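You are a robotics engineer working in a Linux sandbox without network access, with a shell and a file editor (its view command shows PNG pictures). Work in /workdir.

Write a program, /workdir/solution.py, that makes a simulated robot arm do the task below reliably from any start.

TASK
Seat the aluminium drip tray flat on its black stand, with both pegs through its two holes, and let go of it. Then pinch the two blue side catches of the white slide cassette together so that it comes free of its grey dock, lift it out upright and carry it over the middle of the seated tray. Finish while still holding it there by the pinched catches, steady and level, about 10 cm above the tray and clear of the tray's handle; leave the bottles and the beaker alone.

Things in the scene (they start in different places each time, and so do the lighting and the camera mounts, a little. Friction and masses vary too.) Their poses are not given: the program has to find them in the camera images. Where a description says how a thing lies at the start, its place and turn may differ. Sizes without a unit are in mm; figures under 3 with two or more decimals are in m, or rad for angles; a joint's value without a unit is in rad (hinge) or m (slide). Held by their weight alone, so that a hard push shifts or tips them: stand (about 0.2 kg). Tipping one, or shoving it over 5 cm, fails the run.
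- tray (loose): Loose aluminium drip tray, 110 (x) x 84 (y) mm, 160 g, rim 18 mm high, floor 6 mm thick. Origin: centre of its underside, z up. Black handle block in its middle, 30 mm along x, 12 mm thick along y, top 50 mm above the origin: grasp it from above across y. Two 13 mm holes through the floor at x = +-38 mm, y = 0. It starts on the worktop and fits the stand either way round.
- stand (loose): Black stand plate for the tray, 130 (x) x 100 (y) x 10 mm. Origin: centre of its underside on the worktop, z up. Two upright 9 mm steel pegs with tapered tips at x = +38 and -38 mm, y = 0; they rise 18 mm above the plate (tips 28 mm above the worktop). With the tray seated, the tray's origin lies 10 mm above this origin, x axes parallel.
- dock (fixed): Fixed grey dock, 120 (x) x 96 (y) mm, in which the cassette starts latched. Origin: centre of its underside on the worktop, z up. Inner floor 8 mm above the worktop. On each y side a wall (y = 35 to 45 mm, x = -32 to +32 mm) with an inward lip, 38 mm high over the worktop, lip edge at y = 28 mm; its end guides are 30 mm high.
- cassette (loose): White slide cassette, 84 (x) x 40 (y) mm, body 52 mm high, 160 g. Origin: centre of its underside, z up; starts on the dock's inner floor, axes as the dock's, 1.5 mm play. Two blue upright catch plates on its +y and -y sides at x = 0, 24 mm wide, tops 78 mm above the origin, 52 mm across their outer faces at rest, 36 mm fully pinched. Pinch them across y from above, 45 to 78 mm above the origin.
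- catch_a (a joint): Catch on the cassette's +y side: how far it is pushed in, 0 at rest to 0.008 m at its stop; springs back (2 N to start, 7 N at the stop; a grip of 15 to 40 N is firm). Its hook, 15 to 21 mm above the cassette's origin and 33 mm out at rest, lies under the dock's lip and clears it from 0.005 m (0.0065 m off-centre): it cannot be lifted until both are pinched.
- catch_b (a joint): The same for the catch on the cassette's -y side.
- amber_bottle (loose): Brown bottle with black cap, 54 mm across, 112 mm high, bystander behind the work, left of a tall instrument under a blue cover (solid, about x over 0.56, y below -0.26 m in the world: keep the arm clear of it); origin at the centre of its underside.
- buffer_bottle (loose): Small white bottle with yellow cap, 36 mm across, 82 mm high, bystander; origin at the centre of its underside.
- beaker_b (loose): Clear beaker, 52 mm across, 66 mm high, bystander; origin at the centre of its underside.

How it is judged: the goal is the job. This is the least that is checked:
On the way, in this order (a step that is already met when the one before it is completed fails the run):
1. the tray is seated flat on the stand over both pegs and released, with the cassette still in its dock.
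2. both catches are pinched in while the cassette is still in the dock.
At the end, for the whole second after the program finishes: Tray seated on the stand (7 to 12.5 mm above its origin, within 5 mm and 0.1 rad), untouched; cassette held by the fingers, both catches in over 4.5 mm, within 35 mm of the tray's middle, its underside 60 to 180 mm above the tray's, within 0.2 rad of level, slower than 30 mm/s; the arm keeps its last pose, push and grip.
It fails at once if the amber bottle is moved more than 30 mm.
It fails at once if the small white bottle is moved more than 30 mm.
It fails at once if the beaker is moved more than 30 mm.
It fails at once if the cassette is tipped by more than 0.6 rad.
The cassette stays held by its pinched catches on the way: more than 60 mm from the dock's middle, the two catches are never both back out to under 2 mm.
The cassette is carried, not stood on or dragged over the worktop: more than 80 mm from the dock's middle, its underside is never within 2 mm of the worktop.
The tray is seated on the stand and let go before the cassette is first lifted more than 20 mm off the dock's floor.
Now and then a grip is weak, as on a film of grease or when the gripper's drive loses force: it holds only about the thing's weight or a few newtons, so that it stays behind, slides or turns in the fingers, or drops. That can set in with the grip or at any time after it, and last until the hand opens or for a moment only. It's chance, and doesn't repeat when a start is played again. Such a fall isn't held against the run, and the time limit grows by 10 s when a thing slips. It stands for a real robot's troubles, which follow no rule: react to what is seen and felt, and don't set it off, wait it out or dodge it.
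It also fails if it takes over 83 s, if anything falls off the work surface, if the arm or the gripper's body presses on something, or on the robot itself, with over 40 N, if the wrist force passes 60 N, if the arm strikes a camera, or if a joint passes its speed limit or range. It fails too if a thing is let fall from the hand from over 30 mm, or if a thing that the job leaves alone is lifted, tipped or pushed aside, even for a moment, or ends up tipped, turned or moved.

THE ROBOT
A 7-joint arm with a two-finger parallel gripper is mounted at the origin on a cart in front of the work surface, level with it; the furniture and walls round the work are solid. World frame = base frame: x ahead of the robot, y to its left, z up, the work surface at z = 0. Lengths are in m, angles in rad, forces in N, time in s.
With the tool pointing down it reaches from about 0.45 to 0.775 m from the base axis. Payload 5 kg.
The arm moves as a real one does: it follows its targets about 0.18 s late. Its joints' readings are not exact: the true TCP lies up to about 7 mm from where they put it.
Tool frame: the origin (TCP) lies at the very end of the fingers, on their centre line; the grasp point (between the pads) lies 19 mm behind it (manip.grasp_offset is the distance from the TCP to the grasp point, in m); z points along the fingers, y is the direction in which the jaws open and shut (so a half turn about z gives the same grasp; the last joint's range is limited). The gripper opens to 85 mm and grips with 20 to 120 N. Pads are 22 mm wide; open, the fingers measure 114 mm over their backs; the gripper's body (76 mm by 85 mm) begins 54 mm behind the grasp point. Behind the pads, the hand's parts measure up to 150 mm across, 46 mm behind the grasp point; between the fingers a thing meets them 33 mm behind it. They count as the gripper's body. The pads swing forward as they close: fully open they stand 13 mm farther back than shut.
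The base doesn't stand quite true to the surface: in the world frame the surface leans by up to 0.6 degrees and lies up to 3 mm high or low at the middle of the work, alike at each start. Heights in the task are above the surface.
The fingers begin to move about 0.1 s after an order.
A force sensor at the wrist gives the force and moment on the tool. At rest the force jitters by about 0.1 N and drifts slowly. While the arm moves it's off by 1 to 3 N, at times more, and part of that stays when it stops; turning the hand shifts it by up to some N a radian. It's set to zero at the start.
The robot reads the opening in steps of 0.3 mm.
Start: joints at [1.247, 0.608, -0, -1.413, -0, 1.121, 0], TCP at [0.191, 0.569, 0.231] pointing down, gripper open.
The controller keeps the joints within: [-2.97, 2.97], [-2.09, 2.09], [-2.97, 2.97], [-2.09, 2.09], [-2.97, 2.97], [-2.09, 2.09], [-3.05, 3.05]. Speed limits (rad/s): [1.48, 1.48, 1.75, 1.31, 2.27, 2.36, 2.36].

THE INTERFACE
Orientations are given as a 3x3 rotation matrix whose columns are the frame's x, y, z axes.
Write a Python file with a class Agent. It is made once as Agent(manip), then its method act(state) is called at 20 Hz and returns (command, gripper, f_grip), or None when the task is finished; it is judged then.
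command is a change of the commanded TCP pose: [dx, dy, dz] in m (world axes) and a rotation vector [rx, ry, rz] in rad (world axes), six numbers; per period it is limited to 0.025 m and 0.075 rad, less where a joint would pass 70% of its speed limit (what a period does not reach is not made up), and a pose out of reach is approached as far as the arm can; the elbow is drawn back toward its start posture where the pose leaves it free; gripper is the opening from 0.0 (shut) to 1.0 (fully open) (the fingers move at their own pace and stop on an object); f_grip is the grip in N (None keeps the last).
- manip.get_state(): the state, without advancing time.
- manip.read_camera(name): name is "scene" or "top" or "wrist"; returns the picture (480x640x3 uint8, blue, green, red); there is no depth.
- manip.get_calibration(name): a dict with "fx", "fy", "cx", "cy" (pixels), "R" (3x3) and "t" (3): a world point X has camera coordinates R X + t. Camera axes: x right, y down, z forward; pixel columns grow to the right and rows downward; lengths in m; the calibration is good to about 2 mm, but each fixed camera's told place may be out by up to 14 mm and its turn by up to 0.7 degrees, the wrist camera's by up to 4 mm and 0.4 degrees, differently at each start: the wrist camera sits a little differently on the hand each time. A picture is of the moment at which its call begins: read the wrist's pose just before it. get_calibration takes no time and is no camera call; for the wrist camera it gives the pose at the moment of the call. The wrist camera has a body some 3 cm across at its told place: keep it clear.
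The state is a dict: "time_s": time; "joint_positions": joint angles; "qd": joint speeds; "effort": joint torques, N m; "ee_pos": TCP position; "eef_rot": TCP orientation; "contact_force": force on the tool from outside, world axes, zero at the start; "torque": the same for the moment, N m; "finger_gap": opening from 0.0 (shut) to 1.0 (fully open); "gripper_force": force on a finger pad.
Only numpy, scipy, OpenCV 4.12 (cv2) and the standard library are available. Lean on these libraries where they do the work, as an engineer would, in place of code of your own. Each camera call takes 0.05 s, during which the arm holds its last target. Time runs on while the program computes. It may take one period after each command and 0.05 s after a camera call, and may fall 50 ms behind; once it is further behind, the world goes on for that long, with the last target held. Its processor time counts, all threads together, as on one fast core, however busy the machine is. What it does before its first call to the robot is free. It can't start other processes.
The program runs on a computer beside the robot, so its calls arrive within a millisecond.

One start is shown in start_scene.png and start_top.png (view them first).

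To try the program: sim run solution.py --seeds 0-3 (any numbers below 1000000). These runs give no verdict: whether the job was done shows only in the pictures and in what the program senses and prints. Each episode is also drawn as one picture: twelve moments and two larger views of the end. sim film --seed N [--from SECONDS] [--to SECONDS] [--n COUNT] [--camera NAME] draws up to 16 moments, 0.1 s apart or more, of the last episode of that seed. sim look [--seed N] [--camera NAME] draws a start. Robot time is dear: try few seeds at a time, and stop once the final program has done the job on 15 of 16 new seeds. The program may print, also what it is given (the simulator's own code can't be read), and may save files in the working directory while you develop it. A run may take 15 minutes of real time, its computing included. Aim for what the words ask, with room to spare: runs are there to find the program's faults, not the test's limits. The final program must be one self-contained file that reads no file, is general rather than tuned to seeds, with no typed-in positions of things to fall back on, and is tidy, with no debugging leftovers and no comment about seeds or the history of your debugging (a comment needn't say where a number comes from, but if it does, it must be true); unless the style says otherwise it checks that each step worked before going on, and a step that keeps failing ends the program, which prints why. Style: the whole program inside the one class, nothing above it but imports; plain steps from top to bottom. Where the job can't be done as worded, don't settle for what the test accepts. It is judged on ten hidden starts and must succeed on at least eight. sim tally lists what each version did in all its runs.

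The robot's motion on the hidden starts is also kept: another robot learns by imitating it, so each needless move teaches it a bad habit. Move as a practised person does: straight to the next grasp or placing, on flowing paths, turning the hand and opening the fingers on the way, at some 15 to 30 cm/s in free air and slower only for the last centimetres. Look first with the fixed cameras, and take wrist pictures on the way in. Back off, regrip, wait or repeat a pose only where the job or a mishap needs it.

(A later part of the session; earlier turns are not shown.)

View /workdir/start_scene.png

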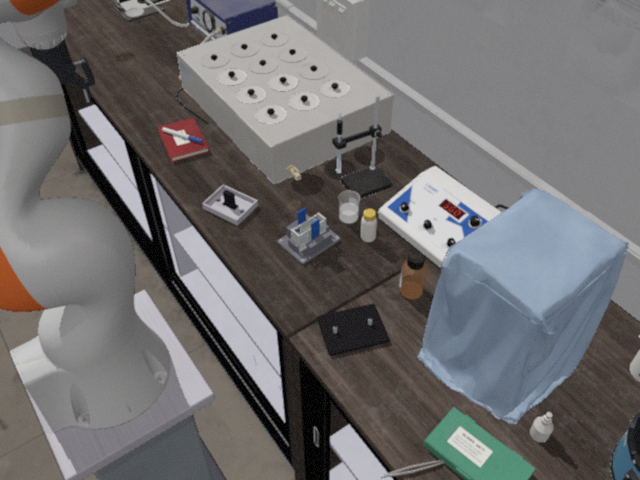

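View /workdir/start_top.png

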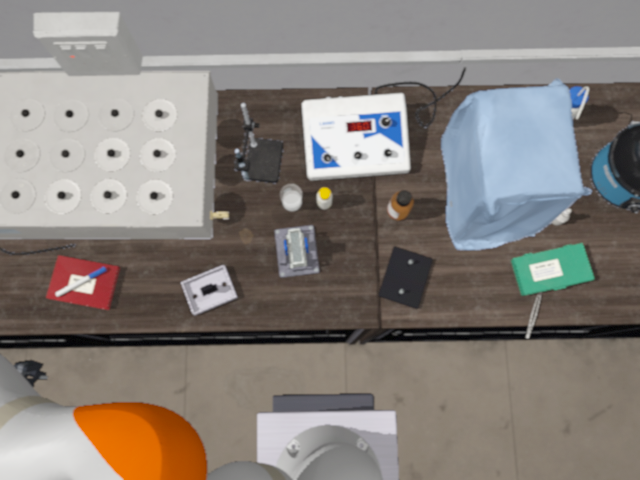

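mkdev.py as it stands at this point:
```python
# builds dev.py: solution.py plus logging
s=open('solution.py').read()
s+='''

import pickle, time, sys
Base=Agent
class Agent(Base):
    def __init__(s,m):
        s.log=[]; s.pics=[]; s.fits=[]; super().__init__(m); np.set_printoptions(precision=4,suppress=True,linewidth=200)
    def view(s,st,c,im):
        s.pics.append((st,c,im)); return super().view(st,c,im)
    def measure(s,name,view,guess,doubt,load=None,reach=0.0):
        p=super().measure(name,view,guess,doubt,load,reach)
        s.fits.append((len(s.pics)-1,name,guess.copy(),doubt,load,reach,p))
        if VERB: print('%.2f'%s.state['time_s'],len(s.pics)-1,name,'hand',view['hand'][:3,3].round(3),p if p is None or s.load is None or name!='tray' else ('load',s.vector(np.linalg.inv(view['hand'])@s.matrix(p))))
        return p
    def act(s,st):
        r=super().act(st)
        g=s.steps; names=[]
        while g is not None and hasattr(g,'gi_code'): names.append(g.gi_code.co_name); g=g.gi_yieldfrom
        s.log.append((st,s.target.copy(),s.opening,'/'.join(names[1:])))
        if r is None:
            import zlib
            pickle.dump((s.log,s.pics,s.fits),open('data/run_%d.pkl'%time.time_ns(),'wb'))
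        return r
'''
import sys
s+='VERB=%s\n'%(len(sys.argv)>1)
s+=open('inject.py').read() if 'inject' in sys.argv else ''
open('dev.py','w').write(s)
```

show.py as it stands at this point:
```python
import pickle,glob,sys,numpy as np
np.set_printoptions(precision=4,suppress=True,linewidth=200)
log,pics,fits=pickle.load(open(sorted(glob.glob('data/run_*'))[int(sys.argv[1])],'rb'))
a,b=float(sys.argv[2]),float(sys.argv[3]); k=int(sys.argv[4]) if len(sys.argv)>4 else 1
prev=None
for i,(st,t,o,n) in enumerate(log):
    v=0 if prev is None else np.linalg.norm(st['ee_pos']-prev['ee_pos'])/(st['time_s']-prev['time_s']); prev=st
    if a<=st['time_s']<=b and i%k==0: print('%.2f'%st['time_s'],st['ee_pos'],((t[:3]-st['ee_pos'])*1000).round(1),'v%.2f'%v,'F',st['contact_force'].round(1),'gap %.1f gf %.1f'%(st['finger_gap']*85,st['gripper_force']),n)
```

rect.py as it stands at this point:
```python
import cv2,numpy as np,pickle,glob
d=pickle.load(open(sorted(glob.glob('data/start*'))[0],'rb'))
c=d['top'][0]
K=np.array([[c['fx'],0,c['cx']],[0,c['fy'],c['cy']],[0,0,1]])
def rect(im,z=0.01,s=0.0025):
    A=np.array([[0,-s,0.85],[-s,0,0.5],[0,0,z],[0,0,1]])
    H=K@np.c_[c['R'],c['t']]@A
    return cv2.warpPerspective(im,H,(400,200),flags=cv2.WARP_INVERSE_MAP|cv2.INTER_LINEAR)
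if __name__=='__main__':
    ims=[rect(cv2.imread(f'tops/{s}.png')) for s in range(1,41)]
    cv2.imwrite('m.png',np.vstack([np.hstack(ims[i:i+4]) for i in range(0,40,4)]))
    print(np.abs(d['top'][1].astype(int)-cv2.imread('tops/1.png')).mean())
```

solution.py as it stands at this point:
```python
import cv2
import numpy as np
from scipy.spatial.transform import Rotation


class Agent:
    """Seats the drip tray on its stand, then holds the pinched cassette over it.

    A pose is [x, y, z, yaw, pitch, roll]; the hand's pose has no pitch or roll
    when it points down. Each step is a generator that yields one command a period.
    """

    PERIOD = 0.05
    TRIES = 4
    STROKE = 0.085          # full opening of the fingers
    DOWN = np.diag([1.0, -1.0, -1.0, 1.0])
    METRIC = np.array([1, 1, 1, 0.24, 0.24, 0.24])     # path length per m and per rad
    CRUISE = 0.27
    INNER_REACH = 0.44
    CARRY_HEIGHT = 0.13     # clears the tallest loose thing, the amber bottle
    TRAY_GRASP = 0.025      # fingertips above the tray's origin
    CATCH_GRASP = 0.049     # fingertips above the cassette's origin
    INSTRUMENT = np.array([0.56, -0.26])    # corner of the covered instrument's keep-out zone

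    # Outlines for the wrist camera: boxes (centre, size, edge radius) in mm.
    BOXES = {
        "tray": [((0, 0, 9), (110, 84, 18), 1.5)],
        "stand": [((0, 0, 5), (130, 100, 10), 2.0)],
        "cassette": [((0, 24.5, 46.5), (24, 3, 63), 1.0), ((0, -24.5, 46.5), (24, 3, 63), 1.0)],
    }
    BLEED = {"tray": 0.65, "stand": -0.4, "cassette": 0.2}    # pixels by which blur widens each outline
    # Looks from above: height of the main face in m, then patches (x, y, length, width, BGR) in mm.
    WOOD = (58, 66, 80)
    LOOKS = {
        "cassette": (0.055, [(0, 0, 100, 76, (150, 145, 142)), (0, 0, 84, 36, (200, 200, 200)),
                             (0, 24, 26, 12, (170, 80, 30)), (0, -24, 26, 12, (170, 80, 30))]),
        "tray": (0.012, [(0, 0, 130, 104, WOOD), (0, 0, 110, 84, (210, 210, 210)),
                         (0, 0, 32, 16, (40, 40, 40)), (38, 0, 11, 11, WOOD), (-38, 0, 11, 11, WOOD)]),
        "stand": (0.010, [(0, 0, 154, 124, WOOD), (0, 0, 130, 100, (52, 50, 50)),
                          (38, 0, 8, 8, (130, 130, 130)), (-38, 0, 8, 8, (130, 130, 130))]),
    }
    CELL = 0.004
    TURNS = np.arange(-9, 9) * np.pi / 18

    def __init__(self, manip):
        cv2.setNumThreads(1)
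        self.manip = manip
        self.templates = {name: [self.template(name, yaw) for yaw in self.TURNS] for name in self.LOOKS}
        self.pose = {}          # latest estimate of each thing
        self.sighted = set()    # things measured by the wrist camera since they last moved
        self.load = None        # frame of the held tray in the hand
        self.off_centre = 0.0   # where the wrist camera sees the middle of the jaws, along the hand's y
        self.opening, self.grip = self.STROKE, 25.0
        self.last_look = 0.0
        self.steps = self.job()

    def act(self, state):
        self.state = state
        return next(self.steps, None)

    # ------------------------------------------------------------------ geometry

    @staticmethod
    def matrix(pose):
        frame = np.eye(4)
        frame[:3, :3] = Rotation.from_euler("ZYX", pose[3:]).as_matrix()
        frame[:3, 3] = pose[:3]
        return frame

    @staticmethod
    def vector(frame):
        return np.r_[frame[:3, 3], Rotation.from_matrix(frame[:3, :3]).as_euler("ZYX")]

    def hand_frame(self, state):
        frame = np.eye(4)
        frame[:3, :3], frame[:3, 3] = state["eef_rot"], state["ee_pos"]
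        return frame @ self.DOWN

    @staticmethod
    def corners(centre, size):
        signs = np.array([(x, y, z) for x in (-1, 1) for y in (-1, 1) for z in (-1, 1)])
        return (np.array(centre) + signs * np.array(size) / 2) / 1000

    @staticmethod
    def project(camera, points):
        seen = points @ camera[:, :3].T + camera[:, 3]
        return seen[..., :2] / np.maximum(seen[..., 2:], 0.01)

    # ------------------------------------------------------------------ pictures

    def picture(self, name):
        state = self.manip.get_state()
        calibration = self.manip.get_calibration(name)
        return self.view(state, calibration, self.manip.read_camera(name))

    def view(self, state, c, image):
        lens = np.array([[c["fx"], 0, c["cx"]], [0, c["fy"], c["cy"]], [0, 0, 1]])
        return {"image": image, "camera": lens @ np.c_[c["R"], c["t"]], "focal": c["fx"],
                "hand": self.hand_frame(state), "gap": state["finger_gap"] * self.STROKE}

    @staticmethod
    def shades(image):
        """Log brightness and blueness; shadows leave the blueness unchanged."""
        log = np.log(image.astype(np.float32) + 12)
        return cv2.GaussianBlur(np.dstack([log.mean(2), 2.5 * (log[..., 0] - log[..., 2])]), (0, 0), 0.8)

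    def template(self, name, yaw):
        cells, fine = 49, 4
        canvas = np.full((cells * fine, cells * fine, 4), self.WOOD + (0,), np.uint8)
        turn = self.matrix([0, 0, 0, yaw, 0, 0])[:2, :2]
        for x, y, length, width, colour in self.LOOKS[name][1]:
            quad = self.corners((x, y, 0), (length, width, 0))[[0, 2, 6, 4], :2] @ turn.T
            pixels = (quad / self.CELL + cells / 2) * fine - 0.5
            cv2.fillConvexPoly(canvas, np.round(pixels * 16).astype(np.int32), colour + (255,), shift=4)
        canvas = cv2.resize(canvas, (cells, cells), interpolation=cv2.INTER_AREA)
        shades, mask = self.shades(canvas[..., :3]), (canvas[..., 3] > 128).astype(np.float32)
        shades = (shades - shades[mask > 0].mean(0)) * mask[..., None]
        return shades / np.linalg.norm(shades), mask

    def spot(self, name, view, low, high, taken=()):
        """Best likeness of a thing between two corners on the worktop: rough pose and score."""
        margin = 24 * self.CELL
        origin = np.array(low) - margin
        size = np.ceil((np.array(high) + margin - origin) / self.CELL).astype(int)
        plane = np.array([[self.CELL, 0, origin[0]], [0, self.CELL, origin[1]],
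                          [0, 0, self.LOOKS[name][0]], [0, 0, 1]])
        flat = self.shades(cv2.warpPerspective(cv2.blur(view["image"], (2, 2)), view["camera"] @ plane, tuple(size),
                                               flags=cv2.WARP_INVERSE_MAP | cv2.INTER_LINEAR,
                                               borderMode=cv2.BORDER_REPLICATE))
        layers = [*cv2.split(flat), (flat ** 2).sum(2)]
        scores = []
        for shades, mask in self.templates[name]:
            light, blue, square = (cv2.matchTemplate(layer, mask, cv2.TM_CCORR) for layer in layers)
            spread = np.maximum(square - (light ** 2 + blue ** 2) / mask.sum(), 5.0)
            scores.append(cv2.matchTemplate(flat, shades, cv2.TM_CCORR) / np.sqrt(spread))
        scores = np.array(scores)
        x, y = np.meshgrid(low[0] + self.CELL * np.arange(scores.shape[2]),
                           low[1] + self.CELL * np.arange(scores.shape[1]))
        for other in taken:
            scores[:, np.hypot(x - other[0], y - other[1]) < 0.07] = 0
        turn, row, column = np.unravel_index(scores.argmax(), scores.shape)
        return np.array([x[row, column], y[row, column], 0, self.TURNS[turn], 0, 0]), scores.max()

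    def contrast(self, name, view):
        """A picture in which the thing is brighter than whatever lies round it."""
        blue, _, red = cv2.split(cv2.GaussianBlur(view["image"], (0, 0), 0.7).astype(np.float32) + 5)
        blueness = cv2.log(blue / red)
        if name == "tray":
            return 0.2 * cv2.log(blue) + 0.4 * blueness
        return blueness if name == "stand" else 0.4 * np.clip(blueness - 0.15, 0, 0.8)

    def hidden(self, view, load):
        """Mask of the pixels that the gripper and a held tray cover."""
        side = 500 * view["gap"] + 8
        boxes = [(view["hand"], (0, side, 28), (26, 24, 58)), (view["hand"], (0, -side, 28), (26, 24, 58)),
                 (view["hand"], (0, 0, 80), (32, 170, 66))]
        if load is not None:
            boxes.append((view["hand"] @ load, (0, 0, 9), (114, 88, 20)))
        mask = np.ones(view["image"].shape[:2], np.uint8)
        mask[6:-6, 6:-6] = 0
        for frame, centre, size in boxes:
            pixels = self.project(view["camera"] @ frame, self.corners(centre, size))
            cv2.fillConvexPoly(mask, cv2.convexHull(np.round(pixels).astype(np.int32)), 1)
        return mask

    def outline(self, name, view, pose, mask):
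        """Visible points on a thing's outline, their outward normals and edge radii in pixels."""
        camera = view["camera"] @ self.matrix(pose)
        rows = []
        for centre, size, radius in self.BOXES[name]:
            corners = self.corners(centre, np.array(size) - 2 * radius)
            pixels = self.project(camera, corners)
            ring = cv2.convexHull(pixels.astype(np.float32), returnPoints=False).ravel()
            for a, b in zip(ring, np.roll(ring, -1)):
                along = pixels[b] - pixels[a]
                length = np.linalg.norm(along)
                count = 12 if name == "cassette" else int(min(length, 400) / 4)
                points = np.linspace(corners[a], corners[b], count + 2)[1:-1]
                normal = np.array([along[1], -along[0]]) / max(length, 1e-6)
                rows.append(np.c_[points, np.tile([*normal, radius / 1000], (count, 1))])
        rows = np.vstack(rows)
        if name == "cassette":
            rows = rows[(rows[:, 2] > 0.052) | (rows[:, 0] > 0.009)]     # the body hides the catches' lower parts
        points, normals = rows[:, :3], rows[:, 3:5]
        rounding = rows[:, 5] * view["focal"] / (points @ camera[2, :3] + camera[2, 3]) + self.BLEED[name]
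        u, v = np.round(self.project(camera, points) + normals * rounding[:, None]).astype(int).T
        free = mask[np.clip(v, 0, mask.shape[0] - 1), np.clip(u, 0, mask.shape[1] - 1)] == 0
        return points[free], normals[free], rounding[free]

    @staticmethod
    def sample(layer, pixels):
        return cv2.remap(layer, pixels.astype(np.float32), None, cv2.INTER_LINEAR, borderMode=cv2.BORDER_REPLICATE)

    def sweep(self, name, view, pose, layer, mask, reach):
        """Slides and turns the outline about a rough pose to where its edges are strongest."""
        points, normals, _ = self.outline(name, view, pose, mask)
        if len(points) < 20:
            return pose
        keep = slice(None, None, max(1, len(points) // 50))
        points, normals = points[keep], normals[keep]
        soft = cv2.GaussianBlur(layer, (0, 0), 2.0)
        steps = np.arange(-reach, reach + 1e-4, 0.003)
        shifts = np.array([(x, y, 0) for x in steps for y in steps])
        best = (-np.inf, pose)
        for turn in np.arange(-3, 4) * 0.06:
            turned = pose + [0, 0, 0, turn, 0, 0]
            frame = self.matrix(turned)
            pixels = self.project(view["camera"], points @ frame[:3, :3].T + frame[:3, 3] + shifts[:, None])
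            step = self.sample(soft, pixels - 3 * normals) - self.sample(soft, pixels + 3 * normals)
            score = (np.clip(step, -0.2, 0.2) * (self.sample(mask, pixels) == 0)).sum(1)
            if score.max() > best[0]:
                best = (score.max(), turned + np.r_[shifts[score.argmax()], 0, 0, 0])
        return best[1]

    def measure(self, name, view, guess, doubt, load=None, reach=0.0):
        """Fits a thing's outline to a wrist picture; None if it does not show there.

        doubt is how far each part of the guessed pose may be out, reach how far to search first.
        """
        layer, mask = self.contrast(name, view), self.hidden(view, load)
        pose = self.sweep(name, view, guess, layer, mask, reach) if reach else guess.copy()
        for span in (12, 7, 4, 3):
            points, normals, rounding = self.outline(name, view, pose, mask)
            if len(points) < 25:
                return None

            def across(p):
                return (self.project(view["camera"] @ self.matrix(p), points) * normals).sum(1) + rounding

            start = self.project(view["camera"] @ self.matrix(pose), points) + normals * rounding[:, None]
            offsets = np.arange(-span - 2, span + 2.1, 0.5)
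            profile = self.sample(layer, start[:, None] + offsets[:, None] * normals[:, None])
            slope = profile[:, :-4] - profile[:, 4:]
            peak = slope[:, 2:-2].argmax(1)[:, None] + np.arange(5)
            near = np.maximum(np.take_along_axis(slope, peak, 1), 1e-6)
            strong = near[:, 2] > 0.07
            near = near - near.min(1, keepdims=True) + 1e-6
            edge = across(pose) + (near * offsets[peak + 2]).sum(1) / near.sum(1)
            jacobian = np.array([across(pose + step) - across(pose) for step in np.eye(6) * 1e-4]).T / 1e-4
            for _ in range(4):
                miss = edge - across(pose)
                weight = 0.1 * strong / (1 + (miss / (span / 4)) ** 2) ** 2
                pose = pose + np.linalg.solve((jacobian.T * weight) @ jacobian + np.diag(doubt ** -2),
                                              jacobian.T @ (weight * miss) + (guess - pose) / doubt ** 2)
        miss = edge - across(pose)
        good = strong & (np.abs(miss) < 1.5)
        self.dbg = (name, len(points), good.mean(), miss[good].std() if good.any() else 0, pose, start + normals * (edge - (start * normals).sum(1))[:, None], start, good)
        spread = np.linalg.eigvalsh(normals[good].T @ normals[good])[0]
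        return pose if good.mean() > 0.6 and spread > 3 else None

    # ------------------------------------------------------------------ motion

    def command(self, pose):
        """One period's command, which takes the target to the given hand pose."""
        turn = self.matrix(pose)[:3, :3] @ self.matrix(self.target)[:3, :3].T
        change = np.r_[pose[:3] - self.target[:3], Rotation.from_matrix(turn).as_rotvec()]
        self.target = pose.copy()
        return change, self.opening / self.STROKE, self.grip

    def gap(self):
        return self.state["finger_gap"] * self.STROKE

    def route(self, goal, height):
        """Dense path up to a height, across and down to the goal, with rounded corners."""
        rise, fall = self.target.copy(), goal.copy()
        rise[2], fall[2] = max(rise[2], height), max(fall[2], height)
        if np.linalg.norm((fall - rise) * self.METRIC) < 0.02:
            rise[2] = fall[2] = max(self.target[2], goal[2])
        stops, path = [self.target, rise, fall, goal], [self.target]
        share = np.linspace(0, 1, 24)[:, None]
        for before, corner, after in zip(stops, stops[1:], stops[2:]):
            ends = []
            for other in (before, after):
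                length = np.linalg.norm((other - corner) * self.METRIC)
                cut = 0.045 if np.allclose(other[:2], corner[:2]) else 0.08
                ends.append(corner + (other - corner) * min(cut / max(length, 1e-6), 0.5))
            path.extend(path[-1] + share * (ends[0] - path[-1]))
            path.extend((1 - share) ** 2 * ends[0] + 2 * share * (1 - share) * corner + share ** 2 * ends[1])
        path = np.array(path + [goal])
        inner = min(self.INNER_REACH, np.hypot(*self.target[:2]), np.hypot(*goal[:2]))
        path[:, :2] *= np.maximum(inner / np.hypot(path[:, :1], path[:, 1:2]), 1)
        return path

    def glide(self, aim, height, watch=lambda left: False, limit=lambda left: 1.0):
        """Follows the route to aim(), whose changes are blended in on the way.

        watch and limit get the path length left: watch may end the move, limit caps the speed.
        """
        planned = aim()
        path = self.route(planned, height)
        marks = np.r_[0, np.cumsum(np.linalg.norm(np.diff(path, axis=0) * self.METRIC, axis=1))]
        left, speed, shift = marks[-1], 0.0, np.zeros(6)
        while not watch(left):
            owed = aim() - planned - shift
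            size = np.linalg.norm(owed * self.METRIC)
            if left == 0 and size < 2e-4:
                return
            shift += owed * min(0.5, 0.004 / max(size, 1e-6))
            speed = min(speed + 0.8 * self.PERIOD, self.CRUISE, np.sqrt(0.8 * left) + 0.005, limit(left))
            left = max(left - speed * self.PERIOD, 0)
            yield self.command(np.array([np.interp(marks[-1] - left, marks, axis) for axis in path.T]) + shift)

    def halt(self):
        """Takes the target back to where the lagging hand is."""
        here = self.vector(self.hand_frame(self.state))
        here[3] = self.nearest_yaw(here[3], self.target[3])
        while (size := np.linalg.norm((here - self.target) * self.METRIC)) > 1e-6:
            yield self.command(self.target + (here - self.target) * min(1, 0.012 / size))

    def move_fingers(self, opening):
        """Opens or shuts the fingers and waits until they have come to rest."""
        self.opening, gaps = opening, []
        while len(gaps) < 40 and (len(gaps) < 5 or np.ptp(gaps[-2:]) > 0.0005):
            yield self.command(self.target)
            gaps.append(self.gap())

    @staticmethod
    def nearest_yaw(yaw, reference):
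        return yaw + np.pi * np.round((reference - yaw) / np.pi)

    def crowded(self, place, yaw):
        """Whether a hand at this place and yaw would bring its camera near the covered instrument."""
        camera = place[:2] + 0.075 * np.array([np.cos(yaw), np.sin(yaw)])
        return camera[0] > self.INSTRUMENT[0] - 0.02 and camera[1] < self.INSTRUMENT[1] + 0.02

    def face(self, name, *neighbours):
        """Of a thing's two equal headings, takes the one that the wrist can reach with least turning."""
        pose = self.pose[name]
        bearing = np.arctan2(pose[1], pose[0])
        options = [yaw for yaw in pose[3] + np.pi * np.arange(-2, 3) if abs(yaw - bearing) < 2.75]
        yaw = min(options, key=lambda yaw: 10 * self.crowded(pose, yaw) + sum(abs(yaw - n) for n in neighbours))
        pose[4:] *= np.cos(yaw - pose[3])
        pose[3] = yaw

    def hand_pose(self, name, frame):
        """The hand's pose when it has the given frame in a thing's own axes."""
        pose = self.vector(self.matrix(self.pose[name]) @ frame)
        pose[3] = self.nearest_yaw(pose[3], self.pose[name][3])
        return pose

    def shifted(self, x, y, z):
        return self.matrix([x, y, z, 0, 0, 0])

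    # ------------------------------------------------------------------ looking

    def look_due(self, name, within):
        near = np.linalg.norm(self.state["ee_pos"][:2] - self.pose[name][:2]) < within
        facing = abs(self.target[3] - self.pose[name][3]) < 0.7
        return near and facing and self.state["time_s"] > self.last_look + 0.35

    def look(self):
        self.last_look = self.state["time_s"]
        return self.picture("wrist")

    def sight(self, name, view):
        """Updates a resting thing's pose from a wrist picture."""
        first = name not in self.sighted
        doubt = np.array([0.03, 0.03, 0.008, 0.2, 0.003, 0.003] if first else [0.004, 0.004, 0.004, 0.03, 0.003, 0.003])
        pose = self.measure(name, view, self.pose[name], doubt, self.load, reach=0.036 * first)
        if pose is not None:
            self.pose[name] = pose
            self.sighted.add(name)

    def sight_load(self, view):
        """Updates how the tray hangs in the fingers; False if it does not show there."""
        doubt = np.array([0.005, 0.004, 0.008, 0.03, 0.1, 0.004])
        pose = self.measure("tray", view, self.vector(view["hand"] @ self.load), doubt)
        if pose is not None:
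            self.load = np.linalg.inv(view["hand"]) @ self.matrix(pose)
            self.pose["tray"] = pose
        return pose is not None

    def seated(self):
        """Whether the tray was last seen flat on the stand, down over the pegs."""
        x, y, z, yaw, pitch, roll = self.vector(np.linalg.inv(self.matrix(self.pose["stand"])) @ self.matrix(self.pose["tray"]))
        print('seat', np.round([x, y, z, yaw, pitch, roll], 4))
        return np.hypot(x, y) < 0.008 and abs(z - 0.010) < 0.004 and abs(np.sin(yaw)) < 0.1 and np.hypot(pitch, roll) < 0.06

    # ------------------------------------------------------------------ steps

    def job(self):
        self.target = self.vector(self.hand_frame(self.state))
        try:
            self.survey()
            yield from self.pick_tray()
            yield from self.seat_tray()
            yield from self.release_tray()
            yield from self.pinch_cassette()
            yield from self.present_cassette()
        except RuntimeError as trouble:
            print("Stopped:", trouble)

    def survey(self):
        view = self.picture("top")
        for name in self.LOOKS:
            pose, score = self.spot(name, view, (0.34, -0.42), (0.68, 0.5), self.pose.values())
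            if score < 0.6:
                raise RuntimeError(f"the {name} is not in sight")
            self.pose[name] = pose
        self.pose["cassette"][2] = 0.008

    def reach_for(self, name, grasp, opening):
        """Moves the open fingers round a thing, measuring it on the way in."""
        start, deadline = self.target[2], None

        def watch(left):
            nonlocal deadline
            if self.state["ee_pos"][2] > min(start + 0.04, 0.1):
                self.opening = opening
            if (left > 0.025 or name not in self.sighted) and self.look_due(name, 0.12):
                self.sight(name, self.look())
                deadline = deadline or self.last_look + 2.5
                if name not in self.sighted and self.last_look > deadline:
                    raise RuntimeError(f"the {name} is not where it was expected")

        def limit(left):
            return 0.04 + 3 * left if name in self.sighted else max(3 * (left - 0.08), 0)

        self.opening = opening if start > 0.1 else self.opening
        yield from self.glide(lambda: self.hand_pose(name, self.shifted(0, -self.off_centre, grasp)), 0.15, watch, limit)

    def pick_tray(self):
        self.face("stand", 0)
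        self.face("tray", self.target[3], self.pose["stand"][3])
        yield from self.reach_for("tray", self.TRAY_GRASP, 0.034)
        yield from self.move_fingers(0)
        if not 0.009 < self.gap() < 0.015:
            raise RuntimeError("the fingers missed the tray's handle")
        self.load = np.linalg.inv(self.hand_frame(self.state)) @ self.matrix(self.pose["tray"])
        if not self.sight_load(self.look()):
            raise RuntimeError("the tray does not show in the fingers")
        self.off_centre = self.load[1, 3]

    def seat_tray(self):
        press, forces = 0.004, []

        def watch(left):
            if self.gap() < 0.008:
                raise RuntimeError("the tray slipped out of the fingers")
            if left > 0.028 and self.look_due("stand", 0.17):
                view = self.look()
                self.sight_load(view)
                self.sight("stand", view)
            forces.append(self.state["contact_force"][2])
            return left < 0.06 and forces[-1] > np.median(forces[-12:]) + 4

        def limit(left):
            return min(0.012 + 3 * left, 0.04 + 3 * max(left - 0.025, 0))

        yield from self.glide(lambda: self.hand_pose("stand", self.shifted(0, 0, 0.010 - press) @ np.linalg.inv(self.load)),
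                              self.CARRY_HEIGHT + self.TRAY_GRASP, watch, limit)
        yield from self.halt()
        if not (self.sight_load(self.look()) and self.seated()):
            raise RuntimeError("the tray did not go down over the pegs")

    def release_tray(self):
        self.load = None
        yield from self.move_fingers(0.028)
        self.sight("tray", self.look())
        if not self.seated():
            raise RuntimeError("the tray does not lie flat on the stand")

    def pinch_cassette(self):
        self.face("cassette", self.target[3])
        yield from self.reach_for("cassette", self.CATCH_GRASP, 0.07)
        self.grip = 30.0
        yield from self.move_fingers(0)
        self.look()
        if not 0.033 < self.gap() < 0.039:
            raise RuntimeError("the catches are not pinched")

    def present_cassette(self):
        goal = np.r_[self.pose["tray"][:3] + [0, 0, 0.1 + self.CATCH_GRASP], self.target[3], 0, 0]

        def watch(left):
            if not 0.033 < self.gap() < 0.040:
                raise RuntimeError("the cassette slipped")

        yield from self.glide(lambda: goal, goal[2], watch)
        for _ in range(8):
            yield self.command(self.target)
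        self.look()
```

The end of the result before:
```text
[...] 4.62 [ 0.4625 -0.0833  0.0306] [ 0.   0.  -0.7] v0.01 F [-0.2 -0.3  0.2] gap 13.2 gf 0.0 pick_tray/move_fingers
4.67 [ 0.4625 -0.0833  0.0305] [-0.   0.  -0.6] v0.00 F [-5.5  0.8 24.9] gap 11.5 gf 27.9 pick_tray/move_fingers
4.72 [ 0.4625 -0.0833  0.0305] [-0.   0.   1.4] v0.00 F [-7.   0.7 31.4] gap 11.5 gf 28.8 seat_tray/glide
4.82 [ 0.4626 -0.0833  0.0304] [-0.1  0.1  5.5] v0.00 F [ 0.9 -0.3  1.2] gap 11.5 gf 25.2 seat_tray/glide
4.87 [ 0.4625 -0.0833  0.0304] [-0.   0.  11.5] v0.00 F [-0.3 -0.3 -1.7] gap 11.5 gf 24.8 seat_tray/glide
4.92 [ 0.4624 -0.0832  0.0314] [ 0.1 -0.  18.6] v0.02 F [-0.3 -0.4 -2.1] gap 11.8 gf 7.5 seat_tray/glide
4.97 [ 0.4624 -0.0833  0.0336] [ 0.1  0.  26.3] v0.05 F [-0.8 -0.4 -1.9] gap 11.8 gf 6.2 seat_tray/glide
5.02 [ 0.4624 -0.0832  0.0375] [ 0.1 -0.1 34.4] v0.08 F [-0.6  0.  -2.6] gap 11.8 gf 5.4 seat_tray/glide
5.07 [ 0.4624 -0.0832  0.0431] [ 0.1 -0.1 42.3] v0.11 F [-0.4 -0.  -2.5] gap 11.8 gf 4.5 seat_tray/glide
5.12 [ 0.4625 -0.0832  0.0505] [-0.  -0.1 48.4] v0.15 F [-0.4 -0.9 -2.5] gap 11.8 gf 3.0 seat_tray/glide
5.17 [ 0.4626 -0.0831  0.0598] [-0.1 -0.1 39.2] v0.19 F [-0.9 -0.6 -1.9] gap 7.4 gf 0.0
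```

```bash
cd /workdir; python3 - <<'E'
s=open('solution.py').read()
def rep(a,b):
    global s
    assert s.count(a)==1,a
    s=s.replace(a,b)
rep('''    CARRY_HEIGHT = 0.13     # clears the tallest loose thing, the amber bottle
''','''    LOW, OVER_CASSETTE, OVER_CLUTTER = 0.075, 0.115, 0.155     # heights at which to travel
    WORK_AREA = (0.34, -0.42), (0.68, 0.50)
''')
rep('"cassette": 0.2}','"cassette": 0.0}')
rep('''        margin = 24 * self.CELL
        origin = np.array(low) - margin
        size = np.ceil((np.array(high) + margin - origin) / self.CELL).astype(int)
        plane = np.array([[self.CELL, 0, origin[0]], [0, self.CELL, origin[1]],
                          [0, 0, self.LOOKS[name][0]], [0, 0, 1]])
        flat = self.shades(cv2.warpPerspective(cv2.blur(view["image"], (2, 2)), view["camera"] @ plane, tuple(size),
                                               flags=cv2.WARP_INVERSE_MAP | cv2.INTER_LINEAR,
                                               borderMode=cv2.BORDER_REPLICATE))
''','''        margin = 24 * self.CELL
        flat = self.plan_view(view, np.subtract(low, margin), np.add(high, margin), self.LOOKS[name][0])
''')
rep('''    def spot(self''','''    def plan_view(self, view, low, high, height):
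        """A picture's shades laid out on a level grid between two corners; columns run along x."""
        size = np.ceil(np.subtract(high, low) / self.CELL).astype(int)
        plane = np.array([[self.CELL, 0, low[0]], [0, self.CELL, low[1]], [0, 0, height], [0, 0, 1]])
        return self.shades(cv2.warpPerspective(cv2.blur(view["image"], (2, 2)), view["camera"] @ plane, tuple(size),
                                               flags=cv2.WARP_INVERSE_MAP | cv2.INTER_LINEAR,
                                               borderMode=cv2.BORDER_REPLICATE))

    def find_clutter(self, view):
        """Places behind the bench's front strip that show neither wood nor one of the three things."""
        low, high = np.add(self.WORK_AREA[0], (0.08, 0)), self.WORK_AREA[1]
        light, blue = cv2.split(self.plan_view(view, low, high, 0))
        odd = (np.abs(blue - np.median(blue)) > 0.4) | (light > np.median(light) + 0.5)
        odd = cv2.morphologyEx(odd.astype(np.uint8), cv2.MORPH_OPEN, np.ones((5, 5)))
        places = np.argwhere(odd.T) * self.CELL + low
        for pose in self.pose.values():
            local = (places - pose[:2]) @ self.matrix(pose)[:2, :2]
            places = places[(np.abs(local) > (0.08, 0.07)).any(1)]
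        return places

    def spot(self''')
rep('''    def glide(self''','''    def headroom(self, name):
        """The lowest safe height at which to travel to a thing."""
        way = self.route(self.pose[name], 0)[:, :2]
        if len(self.clutter) and cdist(way, self.clutter).min() < 0.095:
            return self.OVER_CLUTTER
        if self.load is not None and cdist(way, [self.pose["cassette"][:2]]).min() < 0.14:
            return self.OVER_CASSETTE
        return self.LOW

    def glide(self''')
rep('from scipy.spatial.transform','from scipy.spatial.distance import cdist\nfrom scipy.spatial.transform')
i=s.index('    def job(self)')
s=s[:i]+'''    def job(self):
        self.target = self.vector(self.hand_frame(self.state))
        try:
            self.survey()
            yield from self.attempt(self.place_tray, self.recover_tray)
            yield from self.attempt(self.fetch_cassette, self.recover_cassette)
        except RuntimeError as trouble:
            print(f"Stopped: {trouble}.")
        else:
            print("Done: the tray is seated and the cassette is held over it.")

    def attempt(self, step, recover):
        for tries_left in reversed(range(self.TRIES)):
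            try:
                return (yield from step())
            except RuntimeError as trouble:
                yield from self.halt()
                if not tries_left:
                    raise
                print(f"At {self.state['time_s']:.1f} s {trouble}; trying again.")
            yield from recover()

    def survey(self):
        view = self.picture("top")
        for name in self.LOOKS:
            pose, score = self.spot(name, view, *self.WORK_AREA, self.pose.values())
            if score < 0.6:
                raise RuntimeError(f"the {name} is not in sight")
            self.pose[name] = pose
        self.clutter = self.find_clutter(view)
        self.pose["cassette"][2] = 0.008
        self.face("stand", 0)

    def place_tray(self):
        if self.load is None:
            if self.seated():
                return
            yield from self.pick_tray()
        yield from self.seat_tray()
        yield from self.release_tray()

    def fetch_cassette(self):
        yield from self.pinch_cassette()
        yield from self.present_cassette()

    def grasp(self, name, height, opening, hover):
        """Moves the open fingers round a thing, measuring it on the way in, and shuts them."""
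        clear, deadline = min(self.target[2] + 0.04, 0.1), None

        def watch(left):
            nonlocal deadline
            if self.state["ee_pos"][2] > clear or self.target[2] < 0.1 and left < 0.1:
                self.opening = opening
            if (left > 0.02 or name not in self.sighted) and self.look_due(name, 0.12):
                self.sight(name, self.look())
                deadline = deadline or self.last_look + 2.5
                if name not in self.sighted and self.last_look > deadline:
                    raise RuntimeError(f"the {name} is not where it was expected")

        def limit(left):
            return 0.03 + 3 * left if name in self.sighted else max(3 * (left - 0.075), 0)

        yield from self.glide(lambda: self.hand_pose(name, self.shifted(0, -self.off_centre, height)), hover, watch, limit)
        for _ in range(20):
            if np.linalg.norm(self.state["ee_pos"] - self.target[:3]) < 0.005:
                break
            yield self.command(self.target)
        else:
            raise RuntimeError(f"the hand did not get down to the {name}")
        yield self.command(self.target + [0, 0, 0.001, 0, 0, 0])     # the pads swing forward as they shut
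        yield from self.move_fingers(0)

    def pick_tray(self):
        self.face("tray", self.target[3], self.pose["stand"][3])
        yield from self.grasp("tray", self.TRAY_GRASP, 0.034, 0.12 if "tray" in self.sighted else self.OVER_CLUTTER)
        if not 0.009 < self.gap() < 0.015:
            raise RuntimeError("the fingers missed the tray's handle")
        self.load = np.linalg.inv(self.hand_frame(self.state)) @ self.matrix(self.pose["tray"])
        if not self.sight_load(self.look()):
            raise RuntimeError("the tray does not show in the fingers")
        self.off_centre = self.load[1, 3]

    def seat_tray(self):
        press, forces = 0.003, []

        def watch(left):
            if self.gap() < 0.008:
                raise RuntimeError("the tray slipped out of the fingers")
            if left > 0.028 and self.look_due("stand", 0.17):
                view = self.look()
                self.sight_load(view)
                self.sight("stand", view)
            forces.append(self.state["contact_force"][2])
            return left < 0.06 and forces[-1] > np.median(forces[-12:]) + 4

        def limit(left):
            return min(0.008 + 3 * left, 0.05 + 3 * max(left - 0.02, 0))

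        yield from self.glide(lambda: self.hand_pose("stand", self.shifted(0, 0, 0.010 - press) @ np.linalg.inv(self.load)),
                              self.headroom("stand") + self.TRAY_GRASP, watch, limit)
        for _ in range(6):
            if watch(0):
                break
            yield self.command(self.target)
        yield from self.halt()
        if not (self.sight_load(self.look()) and self.seated()):
            raise RuntimeError("the tray did not go down over the pegs")

    def release_tray(self):
        self.load = None
        yield from self.move_fingers(0.028)
        self.sight("tray", self.look())
        if not self.seated():
            raise RuntimeError("the tray does not lie flat on the stand")

    def pinch_cassette(self):
        self.face("cassette", self.target[3])
        self.grip = 30.0
        yield from self.grasp("cassette", self.CATCH_GRASP, 0.07, max(self.headroom("cassette"), 0.14))
        self.look()
        if not 0.033 < self.gap() < 0.039:
            raise RuntimeError("the catches are not pinched")

    def present_cassette(self):
        goal = np.r_[self.pose["tray"][:3] + [0, 0, 0.1 + self.CATCH_GRASP], self.target[3], 0, 0]
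        floor = self.target[2]

        def watch(left):
            if not 0.033 < self.gap() < 0.040:
                raise RuntimeError("the cassette slipped")

        def limit(left):
            return 0.04 + 3 * (self.target[2] - floor)

        yield from self.glide(lambda: goal, self.headroom("tray") + self.CATCH_GRASP + 0.005, watch, limit)
        for _ in range(8):
            yield self.command(self.target)
        self.look()

    def recover_tray(self):
        raise RuntimeError("no recovery")
        yield

    recover_cassette = recover_tray
'''
open('solution.py','w').write(s)
E
cat > t3.py <<'E'
import cv2,numpy as np
from solution import Agent
from rect import c,d,rect
A=Agent(None); out=[]
for s in range(1,41):
    im=cv2.imread(f'tops/{s}.png'); A.pose={}
    A.picture=lambda n:A.view(d['state'],c,im); A.survey()
    r=rect(im,0)
    for x,y in A.clutter: cv2.circle(r,(int((0.5-y)/.0025),int((.85-x)/.0025)),0,(0,0,255))
    A.target=A.pose['tray'].copy(); A.load=1; h1=A.headroom('stand'); A.load=None; A.target=A.pose['cassette'].copy(); h2=A.headroom('stand')
    cv2.putText(r,f'{s}: {h1} {h2}',(5,20),0,.6,(0,255,255),2); out.append(r)
cv2.imwrite('m.png',np.vstack([np.hstack(out[i:i+4]) for i in range(0,40,4)]))
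E
python3 t3.py; python3 mkdev.py v; sim run dev.py --seeds 2; python3 show.py -1 4.1 30
```

View /workdir/m.png

```text
seed 2: stopped at 7.42 s: the force at the wrist passed 60 N (7.42 s, 0.18 s of it while the program computed)
  peaks (forces smoothed over 0.04 s; joint_speed as a share of its limit): {'wrist_N': 64.46, 'joint_speed': 0.4}
  printed:
    seat [ 0.0478 -0.2588  0.     -0.      0.      0.    ]
    3.13 1 tray hand [0.439 0.031 0.168] [ 0.4608 -0.0829  0.0051 -0.5584 -0.     -0.0001]
    3.53 2 tray hand [ 0.448 -0.045  0.159] [ 0.4623 -0.0833  0.0052 -0.5584 -0.     -0.0002]
    3.93 3 tray hand [ 0.462 -0.082  0.096] [ 0.4627 -0.083   0.0035 -0.5564  0.0001 -0.0002]
    4.93 4 tray hand [ 0.463 -0.083  0.03 ] ('load', array([ 0.0002, -0.0007, -0.0259, -0.002 , -0.0014, -0.    ]))
    5.88 5 tray hand [0.503 0.016 0.099] ('load', array([ 0.0002, -0.0006, -0.026 , -0.0017, -0.0057,  0.    ]))
    5.88 5 stand hand [0.503 0.016 0.099] [ 0.5532  0.1699  0.0002 -0.451  -0.     -0.    ]
    6.28 6 tray hand [0.533 0.108 0.099] ('load', array([ 0.0002, -0.0006, -0.0262, -0.0036, -0.0047,  0.0001]))
    6.28 6 stand hand [0.533 0.108 0.099] [ 0.5511  0.1689 -0.0003 -0.4506 -0.0001 -0.    ]
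    6.63 7 tray hand [0.55  0.163 0.078] ('load', array([ 0.0002, -0.0006, -0.026 , -0.0025, -0.0034,  0.    ]))
    6.63 7 stand hand [0.55  0.163 0.078] [ 0.5501  0.1677  0.     -0.4535 -0.0001 -0.    ]
seed 2 drawn, picture: /workdir/pics/film_6_2.png
1 run
4.12 [ 0.4626 -0.0831  0.0646] [ -0.1  -0.2 -25.7] v0.16 F [-0.7 -0.7 -0.2] gap 34.1 gf 0.0 pick_tray/reach_for/glide
4.17 [ 0.4626 -0.0832  0.0576] [ -0.1  -0.1 -22.1] v0.14 F [-1.8  0.3 -0.6] gap 34.1 gf 0.0 pick_tray/reach_for/glide
4.22 [ 0.4626 -0.0832  0.0516] [ -0.1  -0.  -18.9] v0.12 F [-0.2  0.1 -0.6] gap 34.1 gf 0.0 pick_tray/reach_for/glide
4.27 [ 0.4626 -0.0833  0.0465] [ -0.1   0.  -16.2] v0.10 F [ 0.3  0.1 -0.6] gap 34.1 gf 0.0 pick_tray/reach_for/glide
4.32 [ 0.4625 -0.0833  0.042 ] [ -0.    0.1 -12.1] v0.09 F [-0.2 -0.  -0.4] gap 34.1 gf 0.0 pick_tray/reach_for/glide
4.37 [ 0.4625 -0.0833  0.0383] [-0.   0.1 -8.4] v0.07 F [-0.9 -0.  -0.6] gap 34.1 gf 0.0 pick_tray/move_fingers
4.42 [ 0.4625 -0.0833  0.0353] [ 0.   0.  -5.4] v0.06 F [-0.8 -0.4 -0.8] gap 34.1 gf 0.0 pick_tray/move_fingers
4.47 [ 0.4624 -0.0833  0.0332] [ 0.1  0.  -3.3] v0.04 F [-0.6  0.3 -0.5] gap 34.1 gf 0.0 pick_tray/move_fingers
4.52 [ 0.4624 -0.0833  0.0319] [ 0.1  0.  -1.9] v0.03 F [-0.6 -0.1 -0.1] gap 28.0 gf 0.0 pick_tray/move_fingers
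4.57 [ 0.4624 -0.0833  0.0311] [ 0.1  0.  -1.1] v0.02 F [-0.1  0.  -0.3] gap 20.9 gf 0.0 pick_tray/move_fingers
4.62 [ 0.4625 -0.0833  0.0306] [ 0.   0.  -0.7] v0.01 F [-0.2 -0.3  0.2] gap 13.2 gf 0.0 pick_tray/move_fingers
4.67 [ 0.4625 -0.0833  0.0305] [-0.   0.  -0.6] v0.00 F [-5.5  0.8 24.9] gap 11.5 gf 27.9 pick_tray/move_fingers
4.72 [ 0.4625 -0.0833  0.0305] [-0.   0.   1.4] v0.00 F [-7.   0.7 31.4] gap 11.5 gf 28.8 seat_tray/glide
4.82 [ 0.4626 -0.0833  0.0304] [-0.1  0.1  5.5] v0.00 F [ 0.9 -0.3  1.2] gap 11.5 gf 25.2 seat_tray/glide
4.87 [ 0.4625 -0.0833  0.0304] [-0.   0.  11.5] v0.00 F [-0.3 -0.3 -1.7] gap 11.5 gf 24.8 seat_tray/glide
4.92 [ 0.4624 -0.0832  0.0314] [ 0.1 -0.  18.6] v0.02 F [-0.3 -0.4 -2.1] gap 11.8 gf 7.5 seat_tray/glide
4.97 [ 0.4624 -0.0833  0.0336] [ 0.1  0.  26.3] v0.05 F [-0.8 -0.4 -1.9] gap 11.8 gf 6.2 seat_tray/glide
5.02 [ 0.4624 -0.0832  0.0375] [ 0.1 -0.1 34.4] v0.08 F [-0.6  0.  -2.6] gap 11.8 gf 5.4 seat_tray/glide
5.07 [ 0.4624 -0.0832  0.0431] [ 0.1 -0.1 42.3] v0.11 F [-0.4 -0.  -2.5] gap 11.8 gf 4.5 seat_tray/glide
5.12 [ 0.4625 -0.0832  0.0505] [-0.  -0.1 48.4] v0.15 F [-0.4 -0.9 -2.5] gap 11.8 gf 3.0 seat_tray/glide
5.17 [ 0.4626 -0.0831  0.0598] [-0.1 -0.1 39.2] v0.19 F [-0.9 -0.6 -1.9] gap 7.4 gf 0.0
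```

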